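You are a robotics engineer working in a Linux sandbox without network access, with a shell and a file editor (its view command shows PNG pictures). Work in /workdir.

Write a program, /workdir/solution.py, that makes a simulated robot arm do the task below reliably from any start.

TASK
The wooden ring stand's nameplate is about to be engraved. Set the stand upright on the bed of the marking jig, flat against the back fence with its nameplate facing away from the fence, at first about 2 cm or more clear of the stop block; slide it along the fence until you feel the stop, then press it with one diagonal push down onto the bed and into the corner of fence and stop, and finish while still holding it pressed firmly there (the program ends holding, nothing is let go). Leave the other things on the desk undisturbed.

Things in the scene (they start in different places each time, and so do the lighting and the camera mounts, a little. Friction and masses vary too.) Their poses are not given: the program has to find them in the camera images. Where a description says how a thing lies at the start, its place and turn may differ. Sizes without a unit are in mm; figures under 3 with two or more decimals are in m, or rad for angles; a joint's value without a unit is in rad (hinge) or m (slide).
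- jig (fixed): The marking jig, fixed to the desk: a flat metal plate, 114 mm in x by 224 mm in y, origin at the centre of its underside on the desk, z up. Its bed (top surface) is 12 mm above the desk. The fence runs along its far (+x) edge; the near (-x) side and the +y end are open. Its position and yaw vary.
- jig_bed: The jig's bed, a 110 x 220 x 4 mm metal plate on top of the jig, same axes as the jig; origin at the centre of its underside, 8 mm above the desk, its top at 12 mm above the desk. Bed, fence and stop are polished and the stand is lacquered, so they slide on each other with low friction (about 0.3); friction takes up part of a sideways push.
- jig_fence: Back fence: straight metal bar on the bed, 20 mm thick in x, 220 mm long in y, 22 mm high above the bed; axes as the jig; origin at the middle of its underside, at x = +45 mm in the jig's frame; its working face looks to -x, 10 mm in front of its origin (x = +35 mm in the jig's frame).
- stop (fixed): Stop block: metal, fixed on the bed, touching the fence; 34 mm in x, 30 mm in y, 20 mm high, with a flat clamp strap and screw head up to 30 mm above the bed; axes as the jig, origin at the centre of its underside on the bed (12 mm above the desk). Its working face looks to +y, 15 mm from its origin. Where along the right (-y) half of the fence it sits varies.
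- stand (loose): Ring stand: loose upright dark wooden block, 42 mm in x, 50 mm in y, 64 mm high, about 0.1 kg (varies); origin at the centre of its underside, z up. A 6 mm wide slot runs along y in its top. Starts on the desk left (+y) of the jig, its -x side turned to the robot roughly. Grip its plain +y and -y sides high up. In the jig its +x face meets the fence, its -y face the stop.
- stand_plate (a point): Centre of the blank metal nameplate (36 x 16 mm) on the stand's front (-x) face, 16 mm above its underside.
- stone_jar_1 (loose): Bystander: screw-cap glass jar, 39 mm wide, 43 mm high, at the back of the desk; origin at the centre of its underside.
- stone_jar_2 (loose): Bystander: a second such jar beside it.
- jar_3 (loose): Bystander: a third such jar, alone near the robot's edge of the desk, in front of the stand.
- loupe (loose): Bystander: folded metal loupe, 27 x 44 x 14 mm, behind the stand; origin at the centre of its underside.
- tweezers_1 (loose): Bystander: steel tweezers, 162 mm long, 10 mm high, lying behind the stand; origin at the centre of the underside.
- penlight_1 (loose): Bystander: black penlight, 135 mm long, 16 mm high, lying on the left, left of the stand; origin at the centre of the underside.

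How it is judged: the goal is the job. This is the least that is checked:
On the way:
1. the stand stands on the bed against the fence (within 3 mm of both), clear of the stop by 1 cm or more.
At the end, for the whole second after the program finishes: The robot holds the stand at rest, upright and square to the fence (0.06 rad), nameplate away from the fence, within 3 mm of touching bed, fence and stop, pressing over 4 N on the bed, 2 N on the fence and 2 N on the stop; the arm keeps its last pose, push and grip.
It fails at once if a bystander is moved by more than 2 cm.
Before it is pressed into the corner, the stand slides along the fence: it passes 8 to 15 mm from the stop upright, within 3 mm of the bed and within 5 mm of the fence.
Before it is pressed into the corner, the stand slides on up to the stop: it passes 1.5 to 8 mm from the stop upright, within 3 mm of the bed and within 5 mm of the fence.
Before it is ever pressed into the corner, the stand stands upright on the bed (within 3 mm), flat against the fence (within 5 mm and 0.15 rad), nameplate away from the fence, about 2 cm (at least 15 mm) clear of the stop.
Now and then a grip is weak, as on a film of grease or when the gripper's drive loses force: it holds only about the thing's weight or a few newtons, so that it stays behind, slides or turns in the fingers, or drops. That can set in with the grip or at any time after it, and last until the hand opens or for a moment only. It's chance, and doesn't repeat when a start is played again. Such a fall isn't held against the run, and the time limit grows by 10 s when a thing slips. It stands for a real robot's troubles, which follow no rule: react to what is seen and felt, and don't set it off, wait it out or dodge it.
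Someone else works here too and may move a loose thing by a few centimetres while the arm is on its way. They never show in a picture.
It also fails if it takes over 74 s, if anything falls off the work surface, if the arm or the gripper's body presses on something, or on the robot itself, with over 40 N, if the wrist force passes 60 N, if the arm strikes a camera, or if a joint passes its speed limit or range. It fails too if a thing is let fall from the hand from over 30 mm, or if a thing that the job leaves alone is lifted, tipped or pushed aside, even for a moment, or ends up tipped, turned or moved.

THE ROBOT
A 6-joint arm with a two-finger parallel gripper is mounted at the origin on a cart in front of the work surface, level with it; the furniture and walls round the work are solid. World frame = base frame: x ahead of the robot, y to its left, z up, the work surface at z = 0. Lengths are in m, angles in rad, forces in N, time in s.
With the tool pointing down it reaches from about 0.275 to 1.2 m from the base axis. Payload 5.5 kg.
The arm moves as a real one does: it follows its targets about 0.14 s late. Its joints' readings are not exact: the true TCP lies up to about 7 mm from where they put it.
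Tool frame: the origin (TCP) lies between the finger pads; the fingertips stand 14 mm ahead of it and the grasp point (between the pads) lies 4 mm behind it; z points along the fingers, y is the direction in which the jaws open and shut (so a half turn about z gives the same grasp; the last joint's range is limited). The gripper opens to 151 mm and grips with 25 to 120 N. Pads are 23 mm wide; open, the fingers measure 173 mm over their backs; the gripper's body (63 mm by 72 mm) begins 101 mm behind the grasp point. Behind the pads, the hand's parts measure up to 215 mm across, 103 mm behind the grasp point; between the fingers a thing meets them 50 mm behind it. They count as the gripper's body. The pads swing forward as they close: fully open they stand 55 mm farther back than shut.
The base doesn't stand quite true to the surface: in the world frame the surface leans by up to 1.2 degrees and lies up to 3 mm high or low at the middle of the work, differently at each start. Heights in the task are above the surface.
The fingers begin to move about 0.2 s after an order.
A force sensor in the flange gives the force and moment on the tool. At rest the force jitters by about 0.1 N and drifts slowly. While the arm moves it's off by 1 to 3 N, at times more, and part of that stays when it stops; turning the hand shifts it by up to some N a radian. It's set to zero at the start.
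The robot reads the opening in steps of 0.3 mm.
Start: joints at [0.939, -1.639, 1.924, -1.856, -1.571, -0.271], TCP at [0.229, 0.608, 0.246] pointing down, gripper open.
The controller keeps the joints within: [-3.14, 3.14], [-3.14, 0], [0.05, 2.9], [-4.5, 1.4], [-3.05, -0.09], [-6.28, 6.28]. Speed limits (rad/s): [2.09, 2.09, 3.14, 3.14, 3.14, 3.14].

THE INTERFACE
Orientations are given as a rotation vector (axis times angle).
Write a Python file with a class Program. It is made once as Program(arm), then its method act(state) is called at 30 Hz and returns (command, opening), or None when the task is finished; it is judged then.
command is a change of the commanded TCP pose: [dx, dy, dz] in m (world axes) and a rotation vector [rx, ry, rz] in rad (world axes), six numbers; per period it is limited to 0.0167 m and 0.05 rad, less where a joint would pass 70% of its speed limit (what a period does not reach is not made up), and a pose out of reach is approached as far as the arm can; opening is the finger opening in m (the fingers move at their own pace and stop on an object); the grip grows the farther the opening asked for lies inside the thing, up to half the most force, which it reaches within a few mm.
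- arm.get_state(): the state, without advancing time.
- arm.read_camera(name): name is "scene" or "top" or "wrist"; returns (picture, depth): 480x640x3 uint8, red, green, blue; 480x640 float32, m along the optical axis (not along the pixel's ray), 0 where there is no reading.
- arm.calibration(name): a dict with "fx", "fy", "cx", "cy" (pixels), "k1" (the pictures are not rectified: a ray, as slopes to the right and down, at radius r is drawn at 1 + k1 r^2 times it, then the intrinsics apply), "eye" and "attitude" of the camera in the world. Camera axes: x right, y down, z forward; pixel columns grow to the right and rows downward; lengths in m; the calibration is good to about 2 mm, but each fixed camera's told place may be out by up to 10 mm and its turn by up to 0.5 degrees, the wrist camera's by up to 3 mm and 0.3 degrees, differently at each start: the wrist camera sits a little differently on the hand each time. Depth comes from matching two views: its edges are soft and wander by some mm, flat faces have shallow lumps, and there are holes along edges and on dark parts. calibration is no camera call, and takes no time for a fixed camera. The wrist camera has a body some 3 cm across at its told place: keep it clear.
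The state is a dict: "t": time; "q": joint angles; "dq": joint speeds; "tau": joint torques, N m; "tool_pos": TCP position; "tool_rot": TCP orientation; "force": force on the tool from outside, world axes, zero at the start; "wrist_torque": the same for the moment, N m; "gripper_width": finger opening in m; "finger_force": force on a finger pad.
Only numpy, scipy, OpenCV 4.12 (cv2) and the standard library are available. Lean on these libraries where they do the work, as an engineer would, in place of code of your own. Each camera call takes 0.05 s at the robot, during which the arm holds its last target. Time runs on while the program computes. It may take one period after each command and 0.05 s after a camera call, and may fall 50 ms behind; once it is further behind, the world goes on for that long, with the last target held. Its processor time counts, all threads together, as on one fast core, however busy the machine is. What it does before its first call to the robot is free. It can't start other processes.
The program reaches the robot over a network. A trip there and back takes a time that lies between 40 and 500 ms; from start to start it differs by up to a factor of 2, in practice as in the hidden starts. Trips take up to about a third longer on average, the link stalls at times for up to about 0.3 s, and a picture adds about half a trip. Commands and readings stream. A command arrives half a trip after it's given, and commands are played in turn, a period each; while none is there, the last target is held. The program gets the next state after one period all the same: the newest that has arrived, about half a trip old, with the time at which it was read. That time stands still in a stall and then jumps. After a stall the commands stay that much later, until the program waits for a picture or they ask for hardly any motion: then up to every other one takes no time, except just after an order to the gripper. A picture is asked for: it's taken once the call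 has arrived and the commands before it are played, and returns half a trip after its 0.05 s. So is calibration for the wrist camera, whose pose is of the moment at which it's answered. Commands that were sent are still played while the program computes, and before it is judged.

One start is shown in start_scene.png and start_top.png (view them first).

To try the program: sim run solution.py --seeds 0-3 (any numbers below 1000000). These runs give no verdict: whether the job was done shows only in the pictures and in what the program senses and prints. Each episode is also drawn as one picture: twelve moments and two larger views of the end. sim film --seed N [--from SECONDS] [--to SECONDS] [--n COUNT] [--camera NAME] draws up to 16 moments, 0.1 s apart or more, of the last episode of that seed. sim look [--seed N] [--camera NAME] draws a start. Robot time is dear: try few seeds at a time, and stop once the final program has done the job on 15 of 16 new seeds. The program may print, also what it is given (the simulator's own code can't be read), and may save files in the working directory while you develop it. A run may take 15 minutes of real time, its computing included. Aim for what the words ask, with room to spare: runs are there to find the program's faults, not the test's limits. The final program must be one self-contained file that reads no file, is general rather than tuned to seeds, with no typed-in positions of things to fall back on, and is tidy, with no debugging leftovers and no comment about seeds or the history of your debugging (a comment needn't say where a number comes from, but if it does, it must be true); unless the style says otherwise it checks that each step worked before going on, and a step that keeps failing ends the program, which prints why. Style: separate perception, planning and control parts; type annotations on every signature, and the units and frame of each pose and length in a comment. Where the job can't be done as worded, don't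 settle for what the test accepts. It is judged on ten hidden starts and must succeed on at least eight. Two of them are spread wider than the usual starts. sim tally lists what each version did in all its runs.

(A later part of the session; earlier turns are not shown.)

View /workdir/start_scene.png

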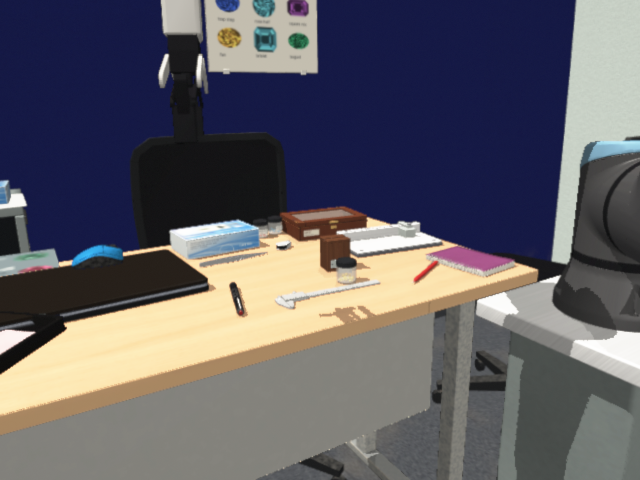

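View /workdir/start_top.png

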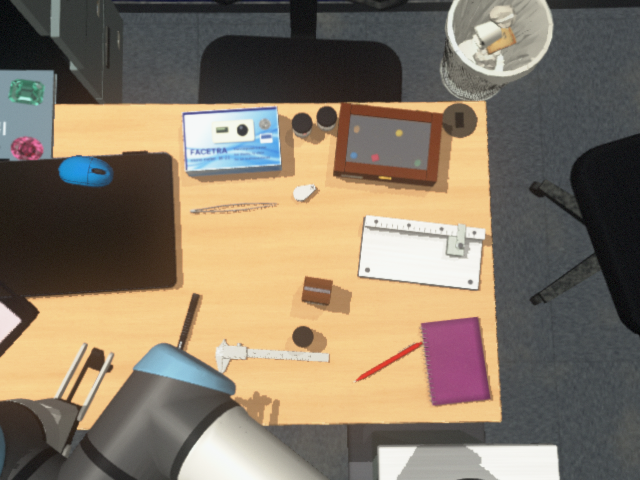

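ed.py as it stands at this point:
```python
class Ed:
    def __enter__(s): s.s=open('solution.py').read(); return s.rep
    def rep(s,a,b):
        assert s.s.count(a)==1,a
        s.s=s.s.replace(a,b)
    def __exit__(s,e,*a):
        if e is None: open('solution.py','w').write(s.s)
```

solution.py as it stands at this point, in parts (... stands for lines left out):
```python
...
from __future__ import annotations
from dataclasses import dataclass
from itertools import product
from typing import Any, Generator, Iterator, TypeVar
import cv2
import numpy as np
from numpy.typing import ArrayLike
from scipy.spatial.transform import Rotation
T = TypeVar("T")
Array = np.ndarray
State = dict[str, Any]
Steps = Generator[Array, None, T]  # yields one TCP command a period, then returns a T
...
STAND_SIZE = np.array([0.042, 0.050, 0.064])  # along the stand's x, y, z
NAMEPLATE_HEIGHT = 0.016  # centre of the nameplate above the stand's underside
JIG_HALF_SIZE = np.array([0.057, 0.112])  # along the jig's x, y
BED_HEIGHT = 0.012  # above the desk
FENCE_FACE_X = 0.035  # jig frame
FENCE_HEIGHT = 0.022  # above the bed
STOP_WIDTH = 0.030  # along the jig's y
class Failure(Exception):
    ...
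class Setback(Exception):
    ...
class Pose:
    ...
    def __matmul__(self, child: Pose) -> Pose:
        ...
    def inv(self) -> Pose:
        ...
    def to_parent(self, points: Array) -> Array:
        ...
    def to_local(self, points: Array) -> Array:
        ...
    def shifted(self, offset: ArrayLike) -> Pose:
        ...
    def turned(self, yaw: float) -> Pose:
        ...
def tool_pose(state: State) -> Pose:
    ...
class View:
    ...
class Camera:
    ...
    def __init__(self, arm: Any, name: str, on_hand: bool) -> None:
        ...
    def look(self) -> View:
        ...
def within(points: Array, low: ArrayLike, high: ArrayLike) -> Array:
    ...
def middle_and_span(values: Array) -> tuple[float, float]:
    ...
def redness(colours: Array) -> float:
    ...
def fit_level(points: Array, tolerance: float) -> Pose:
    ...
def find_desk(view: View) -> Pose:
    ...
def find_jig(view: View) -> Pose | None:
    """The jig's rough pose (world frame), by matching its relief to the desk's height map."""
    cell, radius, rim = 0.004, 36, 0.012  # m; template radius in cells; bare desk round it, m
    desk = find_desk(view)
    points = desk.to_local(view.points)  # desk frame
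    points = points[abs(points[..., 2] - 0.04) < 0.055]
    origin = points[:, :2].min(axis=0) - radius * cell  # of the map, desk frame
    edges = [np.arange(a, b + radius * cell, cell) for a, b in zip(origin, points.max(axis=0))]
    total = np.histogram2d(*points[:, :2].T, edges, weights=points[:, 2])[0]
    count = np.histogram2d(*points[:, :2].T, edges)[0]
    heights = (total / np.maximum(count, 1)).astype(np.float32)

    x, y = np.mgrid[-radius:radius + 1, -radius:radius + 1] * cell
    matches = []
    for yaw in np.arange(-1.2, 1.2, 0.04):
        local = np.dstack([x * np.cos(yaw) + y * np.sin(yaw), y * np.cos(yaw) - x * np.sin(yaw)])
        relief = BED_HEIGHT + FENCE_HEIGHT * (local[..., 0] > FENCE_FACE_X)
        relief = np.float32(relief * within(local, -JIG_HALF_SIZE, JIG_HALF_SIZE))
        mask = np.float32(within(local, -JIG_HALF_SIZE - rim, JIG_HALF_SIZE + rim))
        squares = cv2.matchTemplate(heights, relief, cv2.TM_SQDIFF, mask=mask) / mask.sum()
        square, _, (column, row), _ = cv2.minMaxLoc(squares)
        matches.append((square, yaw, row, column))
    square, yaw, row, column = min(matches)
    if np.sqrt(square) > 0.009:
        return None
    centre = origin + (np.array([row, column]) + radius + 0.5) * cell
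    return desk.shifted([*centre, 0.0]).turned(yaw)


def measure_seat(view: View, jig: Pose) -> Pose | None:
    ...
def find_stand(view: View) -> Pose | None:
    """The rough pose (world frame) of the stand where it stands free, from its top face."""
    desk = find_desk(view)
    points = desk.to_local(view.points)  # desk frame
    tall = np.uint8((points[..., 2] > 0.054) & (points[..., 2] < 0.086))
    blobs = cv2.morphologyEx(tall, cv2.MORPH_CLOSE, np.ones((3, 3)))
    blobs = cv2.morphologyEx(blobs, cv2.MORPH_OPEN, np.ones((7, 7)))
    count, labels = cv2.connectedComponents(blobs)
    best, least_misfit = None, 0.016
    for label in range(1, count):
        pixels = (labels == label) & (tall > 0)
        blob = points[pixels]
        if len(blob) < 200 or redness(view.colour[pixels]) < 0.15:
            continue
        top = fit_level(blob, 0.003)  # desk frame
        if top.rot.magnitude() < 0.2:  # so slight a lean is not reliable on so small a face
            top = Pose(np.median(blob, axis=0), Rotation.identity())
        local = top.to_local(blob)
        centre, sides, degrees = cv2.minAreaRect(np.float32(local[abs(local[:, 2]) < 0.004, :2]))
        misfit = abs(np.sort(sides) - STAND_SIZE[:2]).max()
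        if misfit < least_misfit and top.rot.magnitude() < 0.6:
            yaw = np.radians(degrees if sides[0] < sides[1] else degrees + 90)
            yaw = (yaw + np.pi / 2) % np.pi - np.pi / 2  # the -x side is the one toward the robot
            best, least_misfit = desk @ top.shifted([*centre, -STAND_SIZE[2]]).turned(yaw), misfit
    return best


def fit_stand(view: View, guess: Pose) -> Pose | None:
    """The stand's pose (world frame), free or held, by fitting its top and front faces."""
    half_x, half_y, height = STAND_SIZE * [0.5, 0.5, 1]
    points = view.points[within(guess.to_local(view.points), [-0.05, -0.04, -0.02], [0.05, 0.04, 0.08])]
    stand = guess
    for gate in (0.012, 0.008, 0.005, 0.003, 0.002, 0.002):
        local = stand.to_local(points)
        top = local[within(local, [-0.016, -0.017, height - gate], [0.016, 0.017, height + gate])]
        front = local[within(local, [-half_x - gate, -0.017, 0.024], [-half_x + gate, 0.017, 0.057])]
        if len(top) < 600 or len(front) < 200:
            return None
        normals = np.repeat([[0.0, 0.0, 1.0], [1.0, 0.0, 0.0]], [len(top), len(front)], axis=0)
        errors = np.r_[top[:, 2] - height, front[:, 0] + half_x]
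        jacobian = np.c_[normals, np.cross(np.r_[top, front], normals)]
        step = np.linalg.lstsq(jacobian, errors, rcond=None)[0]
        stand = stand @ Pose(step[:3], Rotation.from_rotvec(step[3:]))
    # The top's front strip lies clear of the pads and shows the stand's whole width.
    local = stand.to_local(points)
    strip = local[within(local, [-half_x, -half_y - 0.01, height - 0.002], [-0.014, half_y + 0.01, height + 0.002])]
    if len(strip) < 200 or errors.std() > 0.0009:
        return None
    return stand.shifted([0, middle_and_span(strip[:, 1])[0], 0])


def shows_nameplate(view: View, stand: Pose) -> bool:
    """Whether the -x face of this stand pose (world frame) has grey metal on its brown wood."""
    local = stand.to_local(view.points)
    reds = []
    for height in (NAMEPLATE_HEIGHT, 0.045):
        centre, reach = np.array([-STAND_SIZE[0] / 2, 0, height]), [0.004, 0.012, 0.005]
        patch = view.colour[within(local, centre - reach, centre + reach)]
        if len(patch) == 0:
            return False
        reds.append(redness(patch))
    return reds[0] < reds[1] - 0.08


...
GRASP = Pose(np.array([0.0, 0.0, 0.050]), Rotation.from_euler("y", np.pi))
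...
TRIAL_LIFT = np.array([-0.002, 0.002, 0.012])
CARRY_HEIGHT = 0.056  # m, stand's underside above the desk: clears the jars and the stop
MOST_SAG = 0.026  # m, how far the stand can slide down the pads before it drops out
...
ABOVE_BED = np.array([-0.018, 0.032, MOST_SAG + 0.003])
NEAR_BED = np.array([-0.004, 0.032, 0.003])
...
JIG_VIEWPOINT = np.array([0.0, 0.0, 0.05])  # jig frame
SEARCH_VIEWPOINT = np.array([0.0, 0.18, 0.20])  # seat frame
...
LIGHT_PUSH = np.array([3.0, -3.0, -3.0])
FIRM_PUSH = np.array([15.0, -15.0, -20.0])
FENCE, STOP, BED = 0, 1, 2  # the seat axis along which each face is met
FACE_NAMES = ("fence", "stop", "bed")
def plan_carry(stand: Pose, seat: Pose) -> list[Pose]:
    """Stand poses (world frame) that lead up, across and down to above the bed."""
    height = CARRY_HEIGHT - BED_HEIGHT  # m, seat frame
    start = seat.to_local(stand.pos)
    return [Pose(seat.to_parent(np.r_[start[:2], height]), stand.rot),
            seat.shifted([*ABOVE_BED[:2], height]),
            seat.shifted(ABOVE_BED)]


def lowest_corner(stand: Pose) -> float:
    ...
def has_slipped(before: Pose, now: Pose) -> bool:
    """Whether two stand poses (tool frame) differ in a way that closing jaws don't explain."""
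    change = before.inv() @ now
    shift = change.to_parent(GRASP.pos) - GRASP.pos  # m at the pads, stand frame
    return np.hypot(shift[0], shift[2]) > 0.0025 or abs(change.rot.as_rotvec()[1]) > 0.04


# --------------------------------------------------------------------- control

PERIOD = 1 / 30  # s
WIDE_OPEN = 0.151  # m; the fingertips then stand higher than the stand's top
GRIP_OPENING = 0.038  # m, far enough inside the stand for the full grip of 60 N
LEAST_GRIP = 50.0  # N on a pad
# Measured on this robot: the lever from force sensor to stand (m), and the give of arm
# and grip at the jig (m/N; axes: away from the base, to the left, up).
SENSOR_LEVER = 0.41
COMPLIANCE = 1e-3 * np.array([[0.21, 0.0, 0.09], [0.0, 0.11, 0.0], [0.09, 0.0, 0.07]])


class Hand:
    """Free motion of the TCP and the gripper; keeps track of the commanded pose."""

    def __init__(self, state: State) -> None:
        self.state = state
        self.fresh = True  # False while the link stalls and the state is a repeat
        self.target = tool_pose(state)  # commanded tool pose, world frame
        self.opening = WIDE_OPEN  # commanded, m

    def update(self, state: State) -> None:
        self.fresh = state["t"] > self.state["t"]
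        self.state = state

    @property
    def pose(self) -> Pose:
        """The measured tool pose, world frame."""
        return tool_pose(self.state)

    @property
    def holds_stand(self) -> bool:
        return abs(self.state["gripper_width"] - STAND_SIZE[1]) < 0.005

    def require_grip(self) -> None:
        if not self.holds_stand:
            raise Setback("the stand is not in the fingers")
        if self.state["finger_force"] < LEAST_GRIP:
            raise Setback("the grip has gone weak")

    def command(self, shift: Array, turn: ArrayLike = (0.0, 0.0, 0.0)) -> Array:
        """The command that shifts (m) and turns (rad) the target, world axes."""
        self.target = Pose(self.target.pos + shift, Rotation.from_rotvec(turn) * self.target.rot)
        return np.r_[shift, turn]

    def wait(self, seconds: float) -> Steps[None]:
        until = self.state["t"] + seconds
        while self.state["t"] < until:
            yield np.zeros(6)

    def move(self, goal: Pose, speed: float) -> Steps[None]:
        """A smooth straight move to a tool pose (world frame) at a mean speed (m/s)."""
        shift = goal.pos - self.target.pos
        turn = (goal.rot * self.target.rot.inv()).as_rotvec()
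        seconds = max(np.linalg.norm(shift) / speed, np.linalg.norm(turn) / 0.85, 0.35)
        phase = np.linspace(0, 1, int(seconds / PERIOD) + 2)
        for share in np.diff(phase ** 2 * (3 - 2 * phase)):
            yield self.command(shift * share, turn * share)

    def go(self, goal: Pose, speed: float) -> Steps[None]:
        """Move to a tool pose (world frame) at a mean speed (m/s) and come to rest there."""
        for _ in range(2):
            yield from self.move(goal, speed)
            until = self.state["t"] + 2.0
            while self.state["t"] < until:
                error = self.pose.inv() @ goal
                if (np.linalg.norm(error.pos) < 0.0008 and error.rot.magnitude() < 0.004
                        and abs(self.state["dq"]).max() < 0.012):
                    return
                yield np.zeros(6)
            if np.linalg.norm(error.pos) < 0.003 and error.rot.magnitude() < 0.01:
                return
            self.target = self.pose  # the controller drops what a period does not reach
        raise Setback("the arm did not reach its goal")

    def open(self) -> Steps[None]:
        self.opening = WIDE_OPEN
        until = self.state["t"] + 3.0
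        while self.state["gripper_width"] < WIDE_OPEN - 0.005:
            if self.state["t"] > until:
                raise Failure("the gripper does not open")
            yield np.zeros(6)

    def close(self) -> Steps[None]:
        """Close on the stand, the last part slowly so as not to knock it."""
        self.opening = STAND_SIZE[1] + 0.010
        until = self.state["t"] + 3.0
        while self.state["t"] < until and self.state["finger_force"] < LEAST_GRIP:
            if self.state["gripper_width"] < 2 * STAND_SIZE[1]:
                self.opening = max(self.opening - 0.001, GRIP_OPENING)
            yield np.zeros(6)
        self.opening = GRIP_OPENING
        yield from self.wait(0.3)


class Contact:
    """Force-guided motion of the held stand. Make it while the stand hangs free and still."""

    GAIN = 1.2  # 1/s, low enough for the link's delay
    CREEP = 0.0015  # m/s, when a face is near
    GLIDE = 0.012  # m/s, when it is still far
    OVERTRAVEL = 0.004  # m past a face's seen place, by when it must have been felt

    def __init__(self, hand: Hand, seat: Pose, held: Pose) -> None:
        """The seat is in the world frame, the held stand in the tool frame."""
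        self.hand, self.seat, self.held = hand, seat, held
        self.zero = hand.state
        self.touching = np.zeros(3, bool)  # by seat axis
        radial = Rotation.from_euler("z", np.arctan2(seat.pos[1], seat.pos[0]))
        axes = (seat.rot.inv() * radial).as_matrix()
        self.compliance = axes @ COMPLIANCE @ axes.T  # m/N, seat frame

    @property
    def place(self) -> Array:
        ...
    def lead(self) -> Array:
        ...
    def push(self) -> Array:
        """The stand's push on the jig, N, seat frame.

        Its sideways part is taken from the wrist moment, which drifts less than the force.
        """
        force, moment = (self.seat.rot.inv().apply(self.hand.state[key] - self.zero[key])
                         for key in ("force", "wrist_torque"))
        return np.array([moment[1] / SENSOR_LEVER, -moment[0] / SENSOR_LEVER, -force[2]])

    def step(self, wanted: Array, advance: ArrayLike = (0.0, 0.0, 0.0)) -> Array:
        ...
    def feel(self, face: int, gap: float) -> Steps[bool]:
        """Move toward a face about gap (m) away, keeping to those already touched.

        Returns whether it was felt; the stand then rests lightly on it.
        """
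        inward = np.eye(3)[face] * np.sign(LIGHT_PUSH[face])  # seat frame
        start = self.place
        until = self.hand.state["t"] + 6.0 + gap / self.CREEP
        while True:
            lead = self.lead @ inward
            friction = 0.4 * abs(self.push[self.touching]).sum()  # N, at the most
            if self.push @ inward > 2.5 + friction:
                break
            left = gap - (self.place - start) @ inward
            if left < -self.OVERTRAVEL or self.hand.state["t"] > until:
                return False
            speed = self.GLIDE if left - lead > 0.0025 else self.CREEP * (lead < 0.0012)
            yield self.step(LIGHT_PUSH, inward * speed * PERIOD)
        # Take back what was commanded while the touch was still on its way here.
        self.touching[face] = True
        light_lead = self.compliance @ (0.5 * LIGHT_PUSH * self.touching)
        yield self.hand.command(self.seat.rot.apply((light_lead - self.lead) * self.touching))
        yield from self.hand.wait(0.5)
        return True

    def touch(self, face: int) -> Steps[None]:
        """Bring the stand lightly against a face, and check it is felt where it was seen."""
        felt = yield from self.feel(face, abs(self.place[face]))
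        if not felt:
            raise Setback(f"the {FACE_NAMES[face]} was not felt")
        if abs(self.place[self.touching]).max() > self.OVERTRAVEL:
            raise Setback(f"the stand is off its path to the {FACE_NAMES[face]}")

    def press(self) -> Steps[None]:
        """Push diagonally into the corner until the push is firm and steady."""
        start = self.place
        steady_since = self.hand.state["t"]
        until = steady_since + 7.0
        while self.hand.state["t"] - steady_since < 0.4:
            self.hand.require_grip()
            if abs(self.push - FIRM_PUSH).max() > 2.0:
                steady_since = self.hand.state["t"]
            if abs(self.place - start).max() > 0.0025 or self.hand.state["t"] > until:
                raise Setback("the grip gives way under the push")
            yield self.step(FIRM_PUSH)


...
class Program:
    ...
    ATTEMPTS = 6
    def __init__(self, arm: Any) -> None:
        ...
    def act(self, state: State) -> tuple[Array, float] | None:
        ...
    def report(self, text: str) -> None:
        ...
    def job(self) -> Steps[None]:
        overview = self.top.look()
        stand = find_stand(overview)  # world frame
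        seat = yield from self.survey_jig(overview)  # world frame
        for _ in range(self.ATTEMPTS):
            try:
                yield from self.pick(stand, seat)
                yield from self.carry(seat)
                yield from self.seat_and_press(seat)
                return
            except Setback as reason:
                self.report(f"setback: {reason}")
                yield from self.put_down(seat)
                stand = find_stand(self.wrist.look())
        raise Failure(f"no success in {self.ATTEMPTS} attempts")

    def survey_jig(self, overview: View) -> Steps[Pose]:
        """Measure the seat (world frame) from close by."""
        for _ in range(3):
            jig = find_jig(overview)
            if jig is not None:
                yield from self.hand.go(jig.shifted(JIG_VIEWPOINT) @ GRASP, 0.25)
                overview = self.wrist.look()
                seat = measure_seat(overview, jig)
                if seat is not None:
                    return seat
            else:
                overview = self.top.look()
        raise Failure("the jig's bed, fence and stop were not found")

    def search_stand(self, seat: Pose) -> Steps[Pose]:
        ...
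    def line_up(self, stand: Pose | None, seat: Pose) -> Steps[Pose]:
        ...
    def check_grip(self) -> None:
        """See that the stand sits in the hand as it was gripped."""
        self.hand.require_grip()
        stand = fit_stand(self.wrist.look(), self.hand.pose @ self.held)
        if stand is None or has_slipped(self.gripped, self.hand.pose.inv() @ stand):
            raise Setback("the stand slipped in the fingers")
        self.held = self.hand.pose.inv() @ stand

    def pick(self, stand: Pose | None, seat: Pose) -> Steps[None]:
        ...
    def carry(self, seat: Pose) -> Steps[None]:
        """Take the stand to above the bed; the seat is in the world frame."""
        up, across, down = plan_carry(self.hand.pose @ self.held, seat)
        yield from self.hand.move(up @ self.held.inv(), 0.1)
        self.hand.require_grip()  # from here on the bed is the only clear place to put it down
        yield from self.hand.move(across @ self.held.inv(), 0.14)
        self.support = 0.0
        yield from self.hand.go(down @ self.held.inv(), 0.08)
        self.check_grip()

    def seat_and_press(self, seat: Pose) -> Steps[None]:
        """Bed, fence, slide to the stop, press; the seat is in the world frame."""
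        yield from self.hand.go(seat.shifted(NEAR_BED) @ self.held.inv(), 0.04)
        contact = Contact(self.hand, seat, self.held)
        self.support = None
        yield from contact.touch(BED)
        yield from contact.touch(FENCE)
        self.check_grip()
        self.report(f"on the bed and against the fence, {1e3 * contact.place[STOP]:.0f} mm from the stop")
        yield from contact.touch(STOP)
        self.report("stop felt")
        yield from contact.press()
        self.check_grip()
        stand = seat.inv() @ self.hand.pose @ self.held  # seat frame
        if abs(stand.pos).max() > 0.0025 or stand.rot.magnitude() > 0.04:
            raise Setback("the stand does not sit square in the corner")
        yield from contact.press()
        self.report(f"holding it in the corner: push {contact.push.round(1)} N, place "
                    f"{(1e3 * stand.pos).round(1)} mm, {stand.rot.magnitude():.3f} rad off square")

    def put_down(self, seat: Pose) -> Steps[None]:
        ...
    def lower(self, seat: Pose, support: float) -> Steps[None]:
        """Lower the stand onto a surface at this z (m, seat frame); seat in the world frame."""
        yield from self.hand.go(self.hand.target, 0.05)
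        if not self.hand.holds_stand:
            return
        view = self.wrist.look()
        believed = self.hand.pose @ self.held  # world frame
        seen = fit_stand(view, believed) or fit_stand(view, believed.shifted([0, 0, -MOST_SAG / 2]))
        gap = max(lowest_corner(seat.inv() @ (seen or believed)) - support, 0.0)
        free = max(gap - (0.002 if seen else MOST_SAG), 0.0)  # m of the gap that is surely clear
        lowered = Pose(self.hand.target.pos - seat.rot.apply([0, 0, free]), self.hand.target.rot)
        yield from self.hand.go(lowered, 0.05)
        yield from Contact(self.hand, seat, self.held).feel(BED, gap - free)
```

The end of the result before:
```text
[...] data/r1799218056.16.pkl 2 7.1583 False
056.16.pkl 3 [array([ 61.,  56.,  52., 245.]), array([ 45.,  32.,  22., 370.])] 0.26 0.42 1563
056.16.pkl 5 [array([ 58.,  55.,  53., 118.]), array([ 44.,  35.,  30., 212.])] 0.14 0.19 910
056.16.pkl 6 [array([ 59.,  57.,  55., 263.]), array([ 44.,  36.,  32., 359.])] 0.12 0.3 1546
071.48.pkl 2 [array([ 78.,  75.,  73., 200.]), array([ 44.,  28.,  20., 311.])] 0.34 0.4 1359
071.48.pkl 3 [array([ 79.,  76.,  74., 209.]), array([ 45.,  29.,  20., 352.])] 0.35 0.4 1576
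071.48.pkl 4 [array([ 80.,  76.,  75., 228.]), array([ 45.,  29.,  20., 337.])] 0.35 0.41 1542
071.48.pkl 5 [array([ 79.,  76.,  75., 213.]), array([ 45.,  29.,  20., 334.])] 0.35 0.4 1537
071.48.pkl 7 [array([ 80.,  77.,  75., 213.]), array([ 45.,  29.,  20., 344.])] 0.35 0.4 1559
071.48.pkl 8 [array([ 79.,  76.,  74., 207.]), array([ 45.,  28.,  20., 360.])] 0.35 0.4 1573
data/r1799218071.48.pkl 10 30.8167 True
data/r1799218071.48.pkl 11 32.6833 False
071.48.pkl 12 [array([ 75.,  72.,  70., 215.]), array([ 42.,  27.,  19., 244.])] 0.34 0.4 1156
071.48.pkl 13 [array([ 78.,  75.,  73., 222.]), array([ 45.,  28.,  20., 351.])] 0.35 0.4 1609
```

```bash
cd /workdir; python3 - <<'E'
from ed import Ed
with Ed() as rep:
    rep("np.sqrt(square) > 0.009","np.sqrt(square) > 0.012")
    rep("errors.std() > 0.0009","errors.std() > 0.001")
    rep("redness(view.colour[pixels]) < 0.15","redness(view.colour[pixels]) < 0.05")
    rep("reds[1] - 0.08","reds[1] - 0.04")
    rep('''            yaw = (yaw + np.pi / 2) % np.pi - np.pi / 2  # the -x side is the one toward the robot
''','''            # Of the turns that fit the outline, take the one with the -x side toward the robot.
            period = np.pi if abs(sides[0] - sides[1]) > 0.0025 else np.pi / 2
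            yaw = (yaw + period / 2) % period - period / 2
''')
    rep('''    def move(self, goal''','''    @property
    def wrench(self) -> Array:
        """Rows: force (N) and moment (N m) on the tool, world axes."""
        return np.array([self.state["force"], self.state["wrist_torque"]])

    def rest(self) -> Steps[Array]:
        """Keep still for a moment; returns the mean wrench."""
        samples = []
        for command in self.wait(0.4):
            samples.append(self.wrench)
            yield command
        return np.mean(samples, axis=0)

    def move(self, goal''')
    rep('''    """Force-guided motion of the held stand. Make it while the stand hangs free and still."""''','''    """Force-guided motion of the held stand."""''')
    rep('''held: Pose) -> None:
        """The seat is in the world frame, the held stand in the tool frame."""
        self.hand, self.seat, self.held = hand, seat, held
        self.zero = hand.state
''','''held: Pose, zero: Array) -> None:
        """Seat: world frame. Held stand: tool frame. Zero: the wrench while it hangs free."""
        self.hand, self.seat, self.held, self.zero = hand, seat, held, zero
''')
    rep('''        force, moment = (self.seat.rot.inv().apply(self.hand.state[key] - self.zero[key])
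                         for key in ("force", "wrist_torque"))
''','''        force, moment = self.seat.rot.inv().apply(self.hand.wrench - self.zero)
''')
    rep('''            if self.push @ inward > 2.5 + friction:
                break
            left = gap - (self.place - start) @ inward
''','''            left = gap - (self.place - start) @ inward  # m
            threshold = 2.5 if left < 0.0015 else 6.0  # N; an early touch may be sensor drift
            if self.push @ inward > threshold + friction:
                break
''')
    rep("self.place[self.touching]).max() > self.OVERTRAVEL","self.place[self.touching]).max() > 0.003")
    rep("OVERTRAVEL = 0.004","OVERTRAVEL = 0.003")
    rep('''        contact = Contact(self.hand, seat, self.held)
''','''        contact = Contact(self.hand, seat, self.held, (yield from self.hand.rest()))
''')
    rep('''        yield from Contact(self.hand, seat, self.held).feel(BED, gap - free)
''','''        contact = Contact(self.hand, seat, self.held, (yield from self.hand.rest()))
        yield from contact.feel(BED, gap - free)
''')
    rep('''        start = self.place
        until = self.hand''','''        start = self.place  # m, seat frame
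        until = self.hand''')
    rep('''        start = self.place
        steady''','''        start = self.place  # m, seat frame
        steady''')
    rep("lead = self.lead @ inward\n","lead = self.lead @ inward  # m\n")
    rep("(0.5 * LIGHT_PUSH * self.touching)\n","(0.5 * LIGHT_PUSH * self.touching)  # m, seat frame\n")
    rep("    start = seat.to_local(stand.pos)\n","    start = seat.to_local(stand.pos)  # m, seat frame\n")
    rep("        overview = self.top.look()\n        stand","        \"\"\"The whole job, from the first picture to the final hold.\"\"\"\n        overview = self.top.look()\n        stand")
    rep("        up, across, down = plan_carry(self.hand.pose @ self.held, seat)\n","        up, across, down = plan_carry(self.hand.pose @ self.held, seat)  # world frame\n")
    rep("seen or believed)) - support, 0.0)\n","seen or believed)) - support, 0.0)  # m\n")
    rep("        stand = fit_stand(self.wrist.look(), self.hand.pose @ self.held)\n","        stand = fit_stand(self.wrist.look(), self.hand.pose @ self.held)  # world frame\n")
E
sed -n '/--- planning/,$p' solution.py; sim run solution.py --seeds 100-103
```

```text
# -------------------------------------------------------------------- planning

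# Tool in the stand frame: the fingertips pass above the stop's screw head, and the
# wrist camera is on the nameplate's side.
GRASP = Pose(np.array([0.0, 0.0, 0.050]), Rotation.from_euler("y", np.pi))
# The lift after which the grip is checked, m, seat frame; it leans away from fence and stop.
TRIAL_LIFT = np.array([-0.002, 0.002, 0.012])
CARRY_HEIGHT = 0.056  # m, stand's underside above the desk: clears the jars and the stop
MOST_SAG = 0.026  # m, how far the stand can slide down the pads before it drops out
# Places of the stand, m, seat frame.
ABOVE_BED = np.array([-0.018, 0.032, MOST_SAG + 0.003])
NEAR_BED = np.array([-0.004, 0.032, 0.003])
# Places of the empty hand for a picture, as those of a stand it would hold, m.
JIG_VIEWPOINT = np.array([0.0, 0.0, 0.05])  # jig frame
SEARCH_VIEWPOINT = np.array([0.0, 0.18, 0.20])  # seat frame

# Pushes on the jig, N, seat frame. Friction on two faces can take well over half of
# what is meant for the third, so the firm push is several times the load asked for.
LIGHT_PUSH = np.array([3.0, -3.0, -3.0])
FIRM_PUSH = np.array([15.0, -15.0, -20.0])
FENCE, STOP, BED = 0, 1, 2  # the seat axis along which each face is met
FACE_NAMES = ("fence", "stop", "bed")


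def plan_carry(stand: Pose, seat: Pose) -> list[Pose]:
    """Stand poses (world frame) that lead up, across and down to above the bed."""
    height = CARRY_HEIGHT - BED_HEIGHT  # m, seat frame
    start = seat.to_local(stand.pos)  # m, seat frame
    return [Pose(seat.to_parent(np.r_[start[:2], height]), stand.rot),
            seat.shifted([*ABOVE_BED[:2], height]),
            seat.shifted(ABOVE_BED)]


def lowest_corner(stand: Pose) -> float:
    """The z (m) of the stand's lowest corner in the frame that its pose is given in."""
    corners = np.array(list(product((-0.5, 0.5), (-0.5, 0.5), (0, 1)))) * STAND_SIZE
    return stand.to_parent(corners)[:, 2].min()


def has_slipped(before: Pose, now: Pose) -> bool:
    """Whether two stand poses (tool frame) differ in a way that closing jaws don't explain."""
    change = before.inv() @ now
    shift = change.to_parent(GRASP.pos) - GRASP.pos  # m at the pads, stand frame
    return np.hypot(shift[0], shift[2]) > 0.0025 or abs(change.rot.as_rotvec()[1]) > 0.04


# --------------------------------------------------------------------- control

PERIOD = 1 / 30  # s
WIDE_OPEN = 0.151  # m; the fingertips then stand higher than the stand's top
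GRIP_OPENING = 0.038  # m, far enough inside the stand for the full grip of 60 N
LEAST_GRIP = 50.0  # N on a pad
# Measured on this robot: the lever from force sensor to stand (m), and the give of arm
# and grip at the jig (m/N; axes: away from the base, to the left, up).
SENSOR_LEVER = 0.41
COMPLIANCE = 1e-3 * np.array([[0.21, 0.0, 0.09], [0.0, 0.11, 0.0], [0.09, 0.0, 0.07]])


class Hand:
    """Free motion of the TCP and the gripper; keeps track of the commanded pose."""

    def __init__(self, state: State) -> None:
        self.state = state
        self.fresh = True  # False while the link stalls and the state is a repeat
        self.target = tool_pose(state)  # commanded tool pose, world frame
        self.opening = WIDE_OPEN  # commanded, m

    def update(self, state: State) -> None:
        self.fresh = state["t"] > self.state["t"]
        self.state = state

    @property
    def pose(self) -> Pose:
        """The measured tool pose, world frame."""
        return tool_pose(self.state)

    @property
    def holds_stand(self) -> bool:
        return abs(self.state["gripper_width"] - STAND_SIZE[1]) < 0.005

    def require_grip(self) -> None:
        if not self.holds_stand:
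            raise Setback("the stand is not in the fingers")
        if self.state["finger_force"] < LEAST_GRIP:
            raise Setback("the grip has gone weak")

    def command(self, shift: Array, turn: ArrayLike = (0.0, 0.0, 0.0)) -> Array:
        """The command that shifts (m) and turns (rad) the target, world axes."""
        self.target = Pose(self.target.pos + shift, Rotation.from_rotvec(turn) * self.target.rot)
        return np.r_[shift, turn]

    def wait(self, seconds: float) -> Steps[None]:
        until = self.state["t"] + seconds
        while self.state["t"] < until:
            yield np.zeros(6)

    @property
    def wrench(self) -> Array:
        """Rows: force (N) and moment (N m) on the tool, world axes."""
        return np.array([self.state["force"], self.state["wrist_torque"]])

    def rest(self) -> Steps[Array]:
        """Keep still for a moment; returns the mean wrench."""
        samples = []
        for command in self.wait(0.4):
            samples.append(self.wrench)
            yield command
        return np.mean(samples, axis=0)

    def move(self, goal: Pose, speed: float) -> Steps[None]:
        """A smooth straight move to a tool pose (world frame) at a mean speed (m/s)."""
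        shift = goal.pos - self.target.pos
        turn = (goal.rot * self.target.rot.inv()).as_rotvec()
        seconds = max(np.linalg.norm(shift) / speed, np.linalg.norm(turn) / 0.85, 0.35)
        phase = np.linspace(0, 1, int(seconds / PERIOD) + 2)
        for share in np.diff(phase ** 2 * (3 - 2 * phase)):
            yield self.command(shift * share, turn * share)

    def go(self, goal: Pose, speed: float) -> Steps[None]:
        """Move to a tool pose (world frame) at a mean speed (m/s) and come to rest there."""
        for _ in range(2):
            yield from self.move(goal, speed)
            until = self.state["t"] + 2.0
            while self.state["t"] < until:
                error = self.pose.inv() @ goal
                if (np.linalg.norm(error.pos) < 0.0008 and error.rot.magnitude() < 0.004
                        and abs(self.state["dq"]).max() < 0.012):
                    return
                yield np.zeros(6)
            if np.linalg.norm(error.pos) < 0.003 and error.rot.magnitude() < 0.01:
                return
            self.target = self.pose  # the controller drops what a period does not reach
        raise Setback("the arm did not reach its goal")

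    def open(self) -> Steps[None]:
        self.opening = WIDE_OPEN
        until = self.state["t"] + 3.0
        while self.state["gripper_width"] < WIDE_OPEN - 0.005:
            if self.state["t"] > until:
                raise Failure("the gripper does not open")
            yield np.zeros(6)

    def close(self) -> Steps[None]:
        """Close on the stand, the last part slowly so as not to knock it."""
        self.opening = STAND_SIZE[1] + 0.010
        until = self.state["t"] + 3.0
        while self.state["t"] < until and self.state["finger_force"] < LEAST_GRIP:
            if self.state["gripper_width"] < 2 * STAND_SIZE[1]:
                self.opening = max(self.opening - 0.001, GRIP_OPENING)
            yield np.zeros(6)
        self.opening = GRIP_OPENING
        yield from self.wait(0.3)


class Contact:
    """Force-guided motion of the held stand."""

    GAIN = 1.2  # 1/s, low enough for the link's delay
    CREEP = 0.0015  # m/s, when a face is near
    GLIDE = 0.012  # m/s, when it is still far
    OVERTRAVEL = 0.003  # m past a face's seen place, by when it must have been felt

    def __init__(self, hand: Hand, seat: Pose, held: Pose, zero: Array) -> None:
        """Seat: world frame. Held stand: tool frame. Zero: the wrench while it hangs free."""
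        self.hand, self.seat, self.held, self.zero = hand, seat, held, zero
        self.touching = np.zeros(3, bool)  # by seat axis
        radial = Rotation.from_euler("z", np.arctan2(seat.pos[1], seat.pos[0]))
        axes = (seat.rot.inv() * radial).as_matrix()
        self.compliance = axes @ COMPLIANCE @ axes.T  # m/N, seat frame

    @property
    def place(self) -> Array:
        """Where the stand is if it has not slipped, m, seat frame."""
        return self.seat.to_local((self.hand.pose @ self.held).pos)

    @property
    def lead(self) -> Array:
        """How far the commanded TCP is ahead of the measured one, m, seat frame."""
        return self.seat.rot.inv().apply(self.hand.target.pos - self.hand.pose.pos)

    @property
    def push(self) -> Array:
        """The stand's push on the jig, N, seat frame.

        Its sideways part is taken from the wrist moment, which drifts less than the force.
        """
        force, moment = self.seat.rot.inv().apply(self.hand.wrench - self.zero)
        return np.array([moment[1] / SENSOR_LEVER, -moment[0] / SENSOR_LEVER, -force[2]])

    def step(self, wanted: Array, advance: ArrayLike = (0.0, 0.0, 0.0)) -> Array:
        """The command that steers the push on the faces touched toward the wanted one (N)
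        and also moves by advance (m); seat frame."""
        if not self.hand.holds_stand:
            raise Setback("the stand left the fingers")
        if np.linalg.norm(self.push) > 42:
            raise Setback("the push grew too hard")
        error = (wanted - self.push) * self.touching
        correction = self.GAIN * PERIOD * (self.compliance @ error) * self.touching
        return self.hand.command(self.seat.rot.apply(correction + advance) * self.hand.fresh)

    def feel(self, face: int, gap: float) -> Steps[bool]:
        """Move toward a face about gap (m) away, keeping to those already touched.

        Returns whether it was felt; the stand then rests lightly on it.
        """
        inward = np.eye(3)[face] * np.sign(LIGHT_PUSH[face])  # seat frame
        start = self.place  # m, seat frame
        until = self.hand.state["t"] + 6.0 + gap / self.CREEP
        while True:
            lead = self.lead @ inward  # m
            friction = 0.4 * abs(self.push[self.touching]).sum()  # N, at the most
            left = gap - (self.place - start) @ inward  # m
            threshold = 2.5 if left < 0.0015 else 6.0  # N; an early touch may be sensor drift
            if self.push @ inward > threshold + friction:
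                break
            if left < -self.OVERTRAVEL or self.hand.state["t"] > until:
                return False
            speed = self.GLIDE if left - lead > 0.0025 else self.CREEP * (lead < 0.0012)
            yield self.step(LIGHT_PUSH, inward * speed * PERIOD)
        # Take back what was commanded while the touch was still on its way here.
        self.touching[face] = True
        light_lead = self.compliance @ (0.5 * LIGHT_PUSH * self.touching)  # m, seat frame
        yield self.hand.command(self.seat.rot.apply((light_lead - self.lead) * self.touching))
        yield from self.hand.wait(0.5)
        return True

    def touch(self, face: int) -> Steps[None]:
        """Bring the stand lightly against a face, and check it is felt where it was seen."""
        felt = yield from self.feel(face, abs(self.place[face]))
        if not felt:
            raise Setback(f"the {FACE_NAMES[face]} was not felt")
        if abs(self.place[self.touching]).max() > 0.003:
            raise Setback(f"the stand is off its path to the {FACE_NAMES[face]}")

    def press(self) -> Steps[None]:
        """Push diagonally into the corner until the push is firm and steady."""
        start = self.place  # m, seat frame
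        steady_since = self.hand.state["t"]
        until = steady_since + 7.0
        while self.hand.state["t"] - steady_since < 0.4:
            self.hand.require_grip()
            if abs(self.push - FIRM_PUSH).max() > 2.0:
                steady_since = self.hand.state["t"]
            if abs(self.place - start).max() > 0.0025 or self.hand.state["t"] > until:
                raise Setback("the grip gives way under the push")
            yield self.step(FIRM_PUSH)


# --------------------------------------------------------------------- the job


class Program:
    """Runs the steps of the job, checks each, and grips anew after a setback."""

    ATTEMPTS = 6

    def __init__(self, arm: Any) -> None:
        self.hand = Hand(arm.get_state())
        self.top = Camera(arm, "top", on_hand=False)
        self.wrist = Camera(arm, "wrist", on_hand=True)
        self.grasp = GRASP  # tool in the stand frame, as the wrist camera measures it
        self.gripped = GRASP.inv()  # stand in the tool frame as it was gripped
        self.held = GRASP.inv()  # stand in the tool frame as last seen
        self.support: float | None = None  # z under the hanging stand, m, seat frame
        self.steps: Iterator[Array] = self.job()

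    def act(self, state: State) -> tuple[Array, float] | None:
        self.hand.update(state)
        try:
            return next(self.steps), self.hand.opening
        except StopIteration:
            return None
        except (Failure, Setback) as reason:
            self.report(f"gave up: {reason}")
            return None

    def report(self, text: str) -> None:
        print(f"{self.hand.state['t']:5.1f} s  {text}")

    def job(self) -> Steps[None]:
        """The whole job, from the first picture to the final hold."""
        overview = self.top.look()
        stand = find_stand(overview)  # world frame
        seat = yield from self.survey_jig(overview)  # world frame
        for _ in range(self.ATTEMPTS):
            try:
                yield from self.pick(stand, seat)
                yield from self.carry(seat)
                yield from self.seat_and_press(seat)
                return
            except Setback as reason:
                self.report(f"setback: {reason}")
                yield from self.put_down(seat)
                stand = find_stand(self.wrist.look())
        raise Failure(f"no success in {self.ATTEMPTS} attempts")

    def survey_jig(self, overview: View) -> Steps[Pose]:
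        """Measure the seat (world frame) from close by."""
        for _ in range(3):
            jig = find_jig(overview)
            if jig is not None:
                yield from self.hand.go(jig.shifted(JIG_VIEWPOINT) @ GRASP, 0.25)
                overview = self.wrist.look()
                seat = measure_seat(overview, jig)
                if seat is not None:
                    return seat
            else:
                overview = self.top.look()
        raise Failure("the jig's bed, fence and stop were not found")

    def search_stand(self, seat: Pose) -> Steps[Pose]:
        """Look for the stand (world frame) from high above the desk left of the jig."""
        yield from self.hand.go(seat.shifted(SEARCH_VIEWPOINT) @ GRASP, 0.2)
        for camera in (self.wrist, self.top):
            stand = find_stand(camera.look())
            if stand is not None:
                return stand
        raise Failure("no upright stand is to be seen")

    def line_up(self, stand: Pose | None, seat: Pose) -> Steps[Pose]:
        """Bring the open hand over the stand until a picture shows it (world frame) in place."""
        for _ in range(7):
            if stand is None:
                stand = yield from self.search_stand(seat)
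            far = np.linalg.norm((stand @ self.grasp).pos - self.hand.target.pos) > 0.08
            yield from self.hand.go(stand.shifted([0, 0, 0.02 if far else 0]) @ self.grasp, 0.16)
            view = self.wrist.look()
            stand = find_stand(view)
            fitted = None if stand is None else fit_stand(view, stand)
            if fitted is not None:
                stand = fitted
                error = self.hand.pose.inv() @ stand @ self.grasp  # tool frame
                if (np.linalg.norm(error.pos) < 0.002 and error.rot.magnitude() < 0.035
                        and shows_nameplate(view, stand)):
                    return stand
        raise Failure("could not line up with the stand, its nameplate toward the robot")

    def check_grip(self) -> None:
        """See that the stand sits in the hand as it was gripped."""
        self.hand.require_grip()
        stand = fit_stand(self.wrist.look(), self.hand.pose @ self.held)  # world frame
        if stand is None or has_slipped(self.gripped, self.hand.pose.inv() @ stand):
            raise Setback("the stand slipped in the fingers")
        self.held = self.hand.pose.inv() @ stand

    def pick(self, stand: Pose | None, seat: Pose) -> Steps[None]:
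        """Grip the stand, last seen at this pose (world frame), and try the grip."""
        stand = yield from self.line_up(stand, seat)
        self.gripped = self.held = self.hand.pose.inv() @ stand
        yield from self.hand.close()
        self.hand.require_grip()
        self.support = lowest_corner(seat.inv() @ stand)
        lifted = Pose(self.hand.target.pos + seat.rot.apply(TRIAL_LIFT), self.hand.target.rot)
        yield from self.hand.go(lifted, 0.03)
        self.check_grip()
        # The jaws centre the stand, which shows how far the camera is off to the side.
        self.grasp = GRASP.shifted([0, -self.held.pos[1], 0])
        self.report("stand picked up")

    def carry(self, seat: Pose) -> Steps[None]:
        """Take the stand to above the bed; the seat is in the world frame."""
        up, across, down = plan_carry(self.hand.pose @ self.held, seat)  # world frame
        yield from self.hand.move(up @ self.held.inv(), 0.1)
        self.hand.require_grip()  # from here on the bed is the only clear place to put it down
        yield from self.hand.move(across @ self.held.inv(), 0.14)
        self.support = 0.0
        yield from self.hand.go(down @ self.held.inv(), 0.08)
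        self.check_grip()

    def seat_and_press(self, seat: Pose) -> Steps[None]:
        """Bed, fence, slide to the stop, press; the seat is in the world frame."""
        yield from self.hand.go(seat.shifted(NEAR_BED) @ self.held.inv(), 0.04)
        contact = Contact(self.hand, seat, self.held, (yield from self.hand.rest()))
        self.support = None
        yield from contact.touch(BED)
        yield from contact.touch(FENCE)
        self.check_grip()
        self.report(f"on the bed and against the fence, {1e3 * contact.place[STOP]:.0f} mm from the stop")
        yield from contact.touch(STOP)
        self.report("stop felt")
        yield from contact.press()
        self.check_grip()
        stand = seat.inv() @ self.hand.pose @ self.held  # seat frame
        if abs(stand.pos).max() > 0.0025 or stand.rot.magnitude() > 0.04:
            raise Setback("the stand does not sit square in the corner")
        yield from contact.press()
        self.report(f"holding it in the corner: push {contact.push.round(1)} N, place "
                    f"{(1e3 * stand.pos).round(1)} mm, {stand.rot.magnitude():.3f} rad off square")

    def put_down(self, seat: Pose) -> Steps[None]:
        """Lower the stand if it hangs, take the push off it, and let go; seat in the world frame."""
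        if self.support is None:
            yield from self.hand.move(self.hand.pose, 0.02)
        else:
            try:
                yield from self.lower(seat, self.support)
            except Setback as reason:
                self.report(f"while lowering it: {reason}")
        self.support = None
        yield from self.hand.open()

    def lower(self, seat: Pose, support: float) -> Steps[None]:
        """Lower the stand onto a surface at this z (m, seat frame); seat in the world frame."""
        yield from self.hand.go(self.hand.target, 0.05)
        if not self.hand.holds_stand:
            return
        view = self.wrist.look()
        believed = self.hand.pose @ self.held  # world frame
        seen = fit_stand(view, believed) or fit_stand(view, believed.shifted([0, 0, -MOST_SAG / 2]))
        gap = max(lowest_corner(seat.inv() @ (seen or believed)) - support, 0.0)  # m
        free = max(gap - (0.002 if seen else MOST_SAG), 0.0)  # m of the gap that is surely clear
        lowered = Pose(self.hand.target.pos - seat.rot.apply([0, 0, free]), self.hand.target.rot)
        yield from self.hand.go(lowered, 0.05)
        contact = Contact(self.hand, seat, self.held, (yield from self.hand.rest()))
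        yield from contact.feel(BED, gap - free)
seed 100: ran (31.36 s, 0.58 s of it while the program computed)
  peaks (forces smoothed over 0.04 s; joint_speed as a share of its limit): {'wrist_N': 29.18, 'joint_speed': 0.56}
  printed:
     10.7 s  stand picked up
     21.3 s  on the bed and against the fence, 32 mm from the stop
     26.9 s  stop felt
     29.9 s  holding it in the corner: push [ 15.  -14.4 -20.8] N, place [-0.1  0.5 -0.4] mm, 0.010 rad off square
seed 101: ran (36.23 s, 0.6 s of it while the program computed)
  peaks (forces smoothed over 0.04 s; joint_speed as a share of its limit): {'wrist_N': 32.1, 'joint_speed': 0.64}
  printed:
     13.9 s  stand picked up
     25.1 s  on the bed and against the fence, 32 mm from the stop
     31.8 s  stop felt
     34.7 s  holding it in the corner: push [ 15.1 -14.5 -21.4] N, place [-0.1 -0.4 -0.1] mm, 0.019 rad off square
seed 102: ran (69.46 s, 0.82 s of it while the program computed)
  peaks (forces smoothed over 0.04 s; joint_speed as a share of its limit): {'wrist_N': 30.48, 'joint_speed': 0.62}; upsets: ['stand was moved 26 mm at 2.1 s']
  printed:
     10.1 s  stand picked up
     13.2 s  setback: the grip has gone weak
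     23.1 s  setback: the grip has gone weak
     32.6 s  stand picked up
     43.7 s  setback: the fence was not felt
     49.5 s  stand picked up
     58.9 s  on the bed and against the fence, 32 mm from the stop
     65.2 s  stop felt
     68.0 s  holding it in the corner: push [ 15.  -14.6 -20.8] N, place [ 0.1 -0.4 -0.3] mm, 0.006 rad off square
seed 103: ran (31.85 s, 0.57 s of it while the program computed)
  peaks (forces smoothed over 0.04 s; joint_speed as a share of its limit): {'wrist_N': 31.43, 'joint_speed': 0.61}; upsets: ['stand was moved 18 mm at 2.1 s']
  printed:
     10.2 s  stand picked up
     20.5 s  on the bed and against the fence, 32 mm from the stop
     27.4 s  stop felt
     30.4 s  holding it in the corner: push [ 15.1 -14.5 -20.7] N, place [-0.7 -1.2 -0.5] mm, 0.011 rad off square
seed 100 drawn, picture: /workdir/pics/film_23_100.png
seed 101 drawn, picture: /workdir/pics/film_23_101.png
seed 102 drawn, picture: /workdir/pics/film_23_102.png
seed 103 drawn, picture: /workdir/pics/film_23_103.png
4 run
```

```bash
cd /workdir; sim film --seed 102 --from 37 --to 44.2 --n 6 --camera wrist
```

View /workdir/pics/film_23_102.png

```text
picture: /workdir/pics/part_0_102.png
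```

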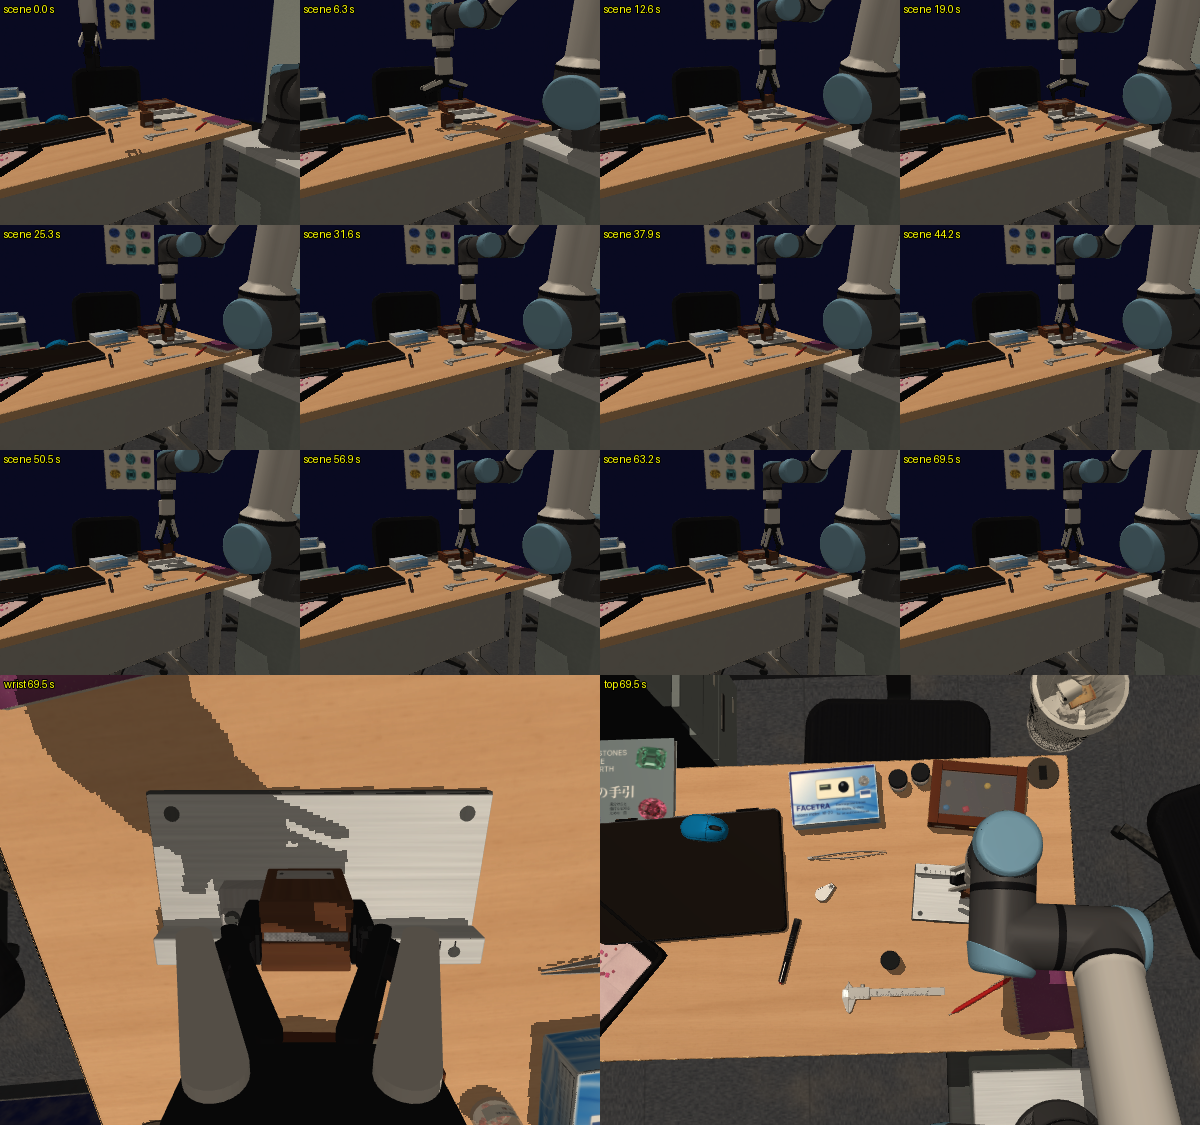

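View /workdir/pics/part_0_102.png

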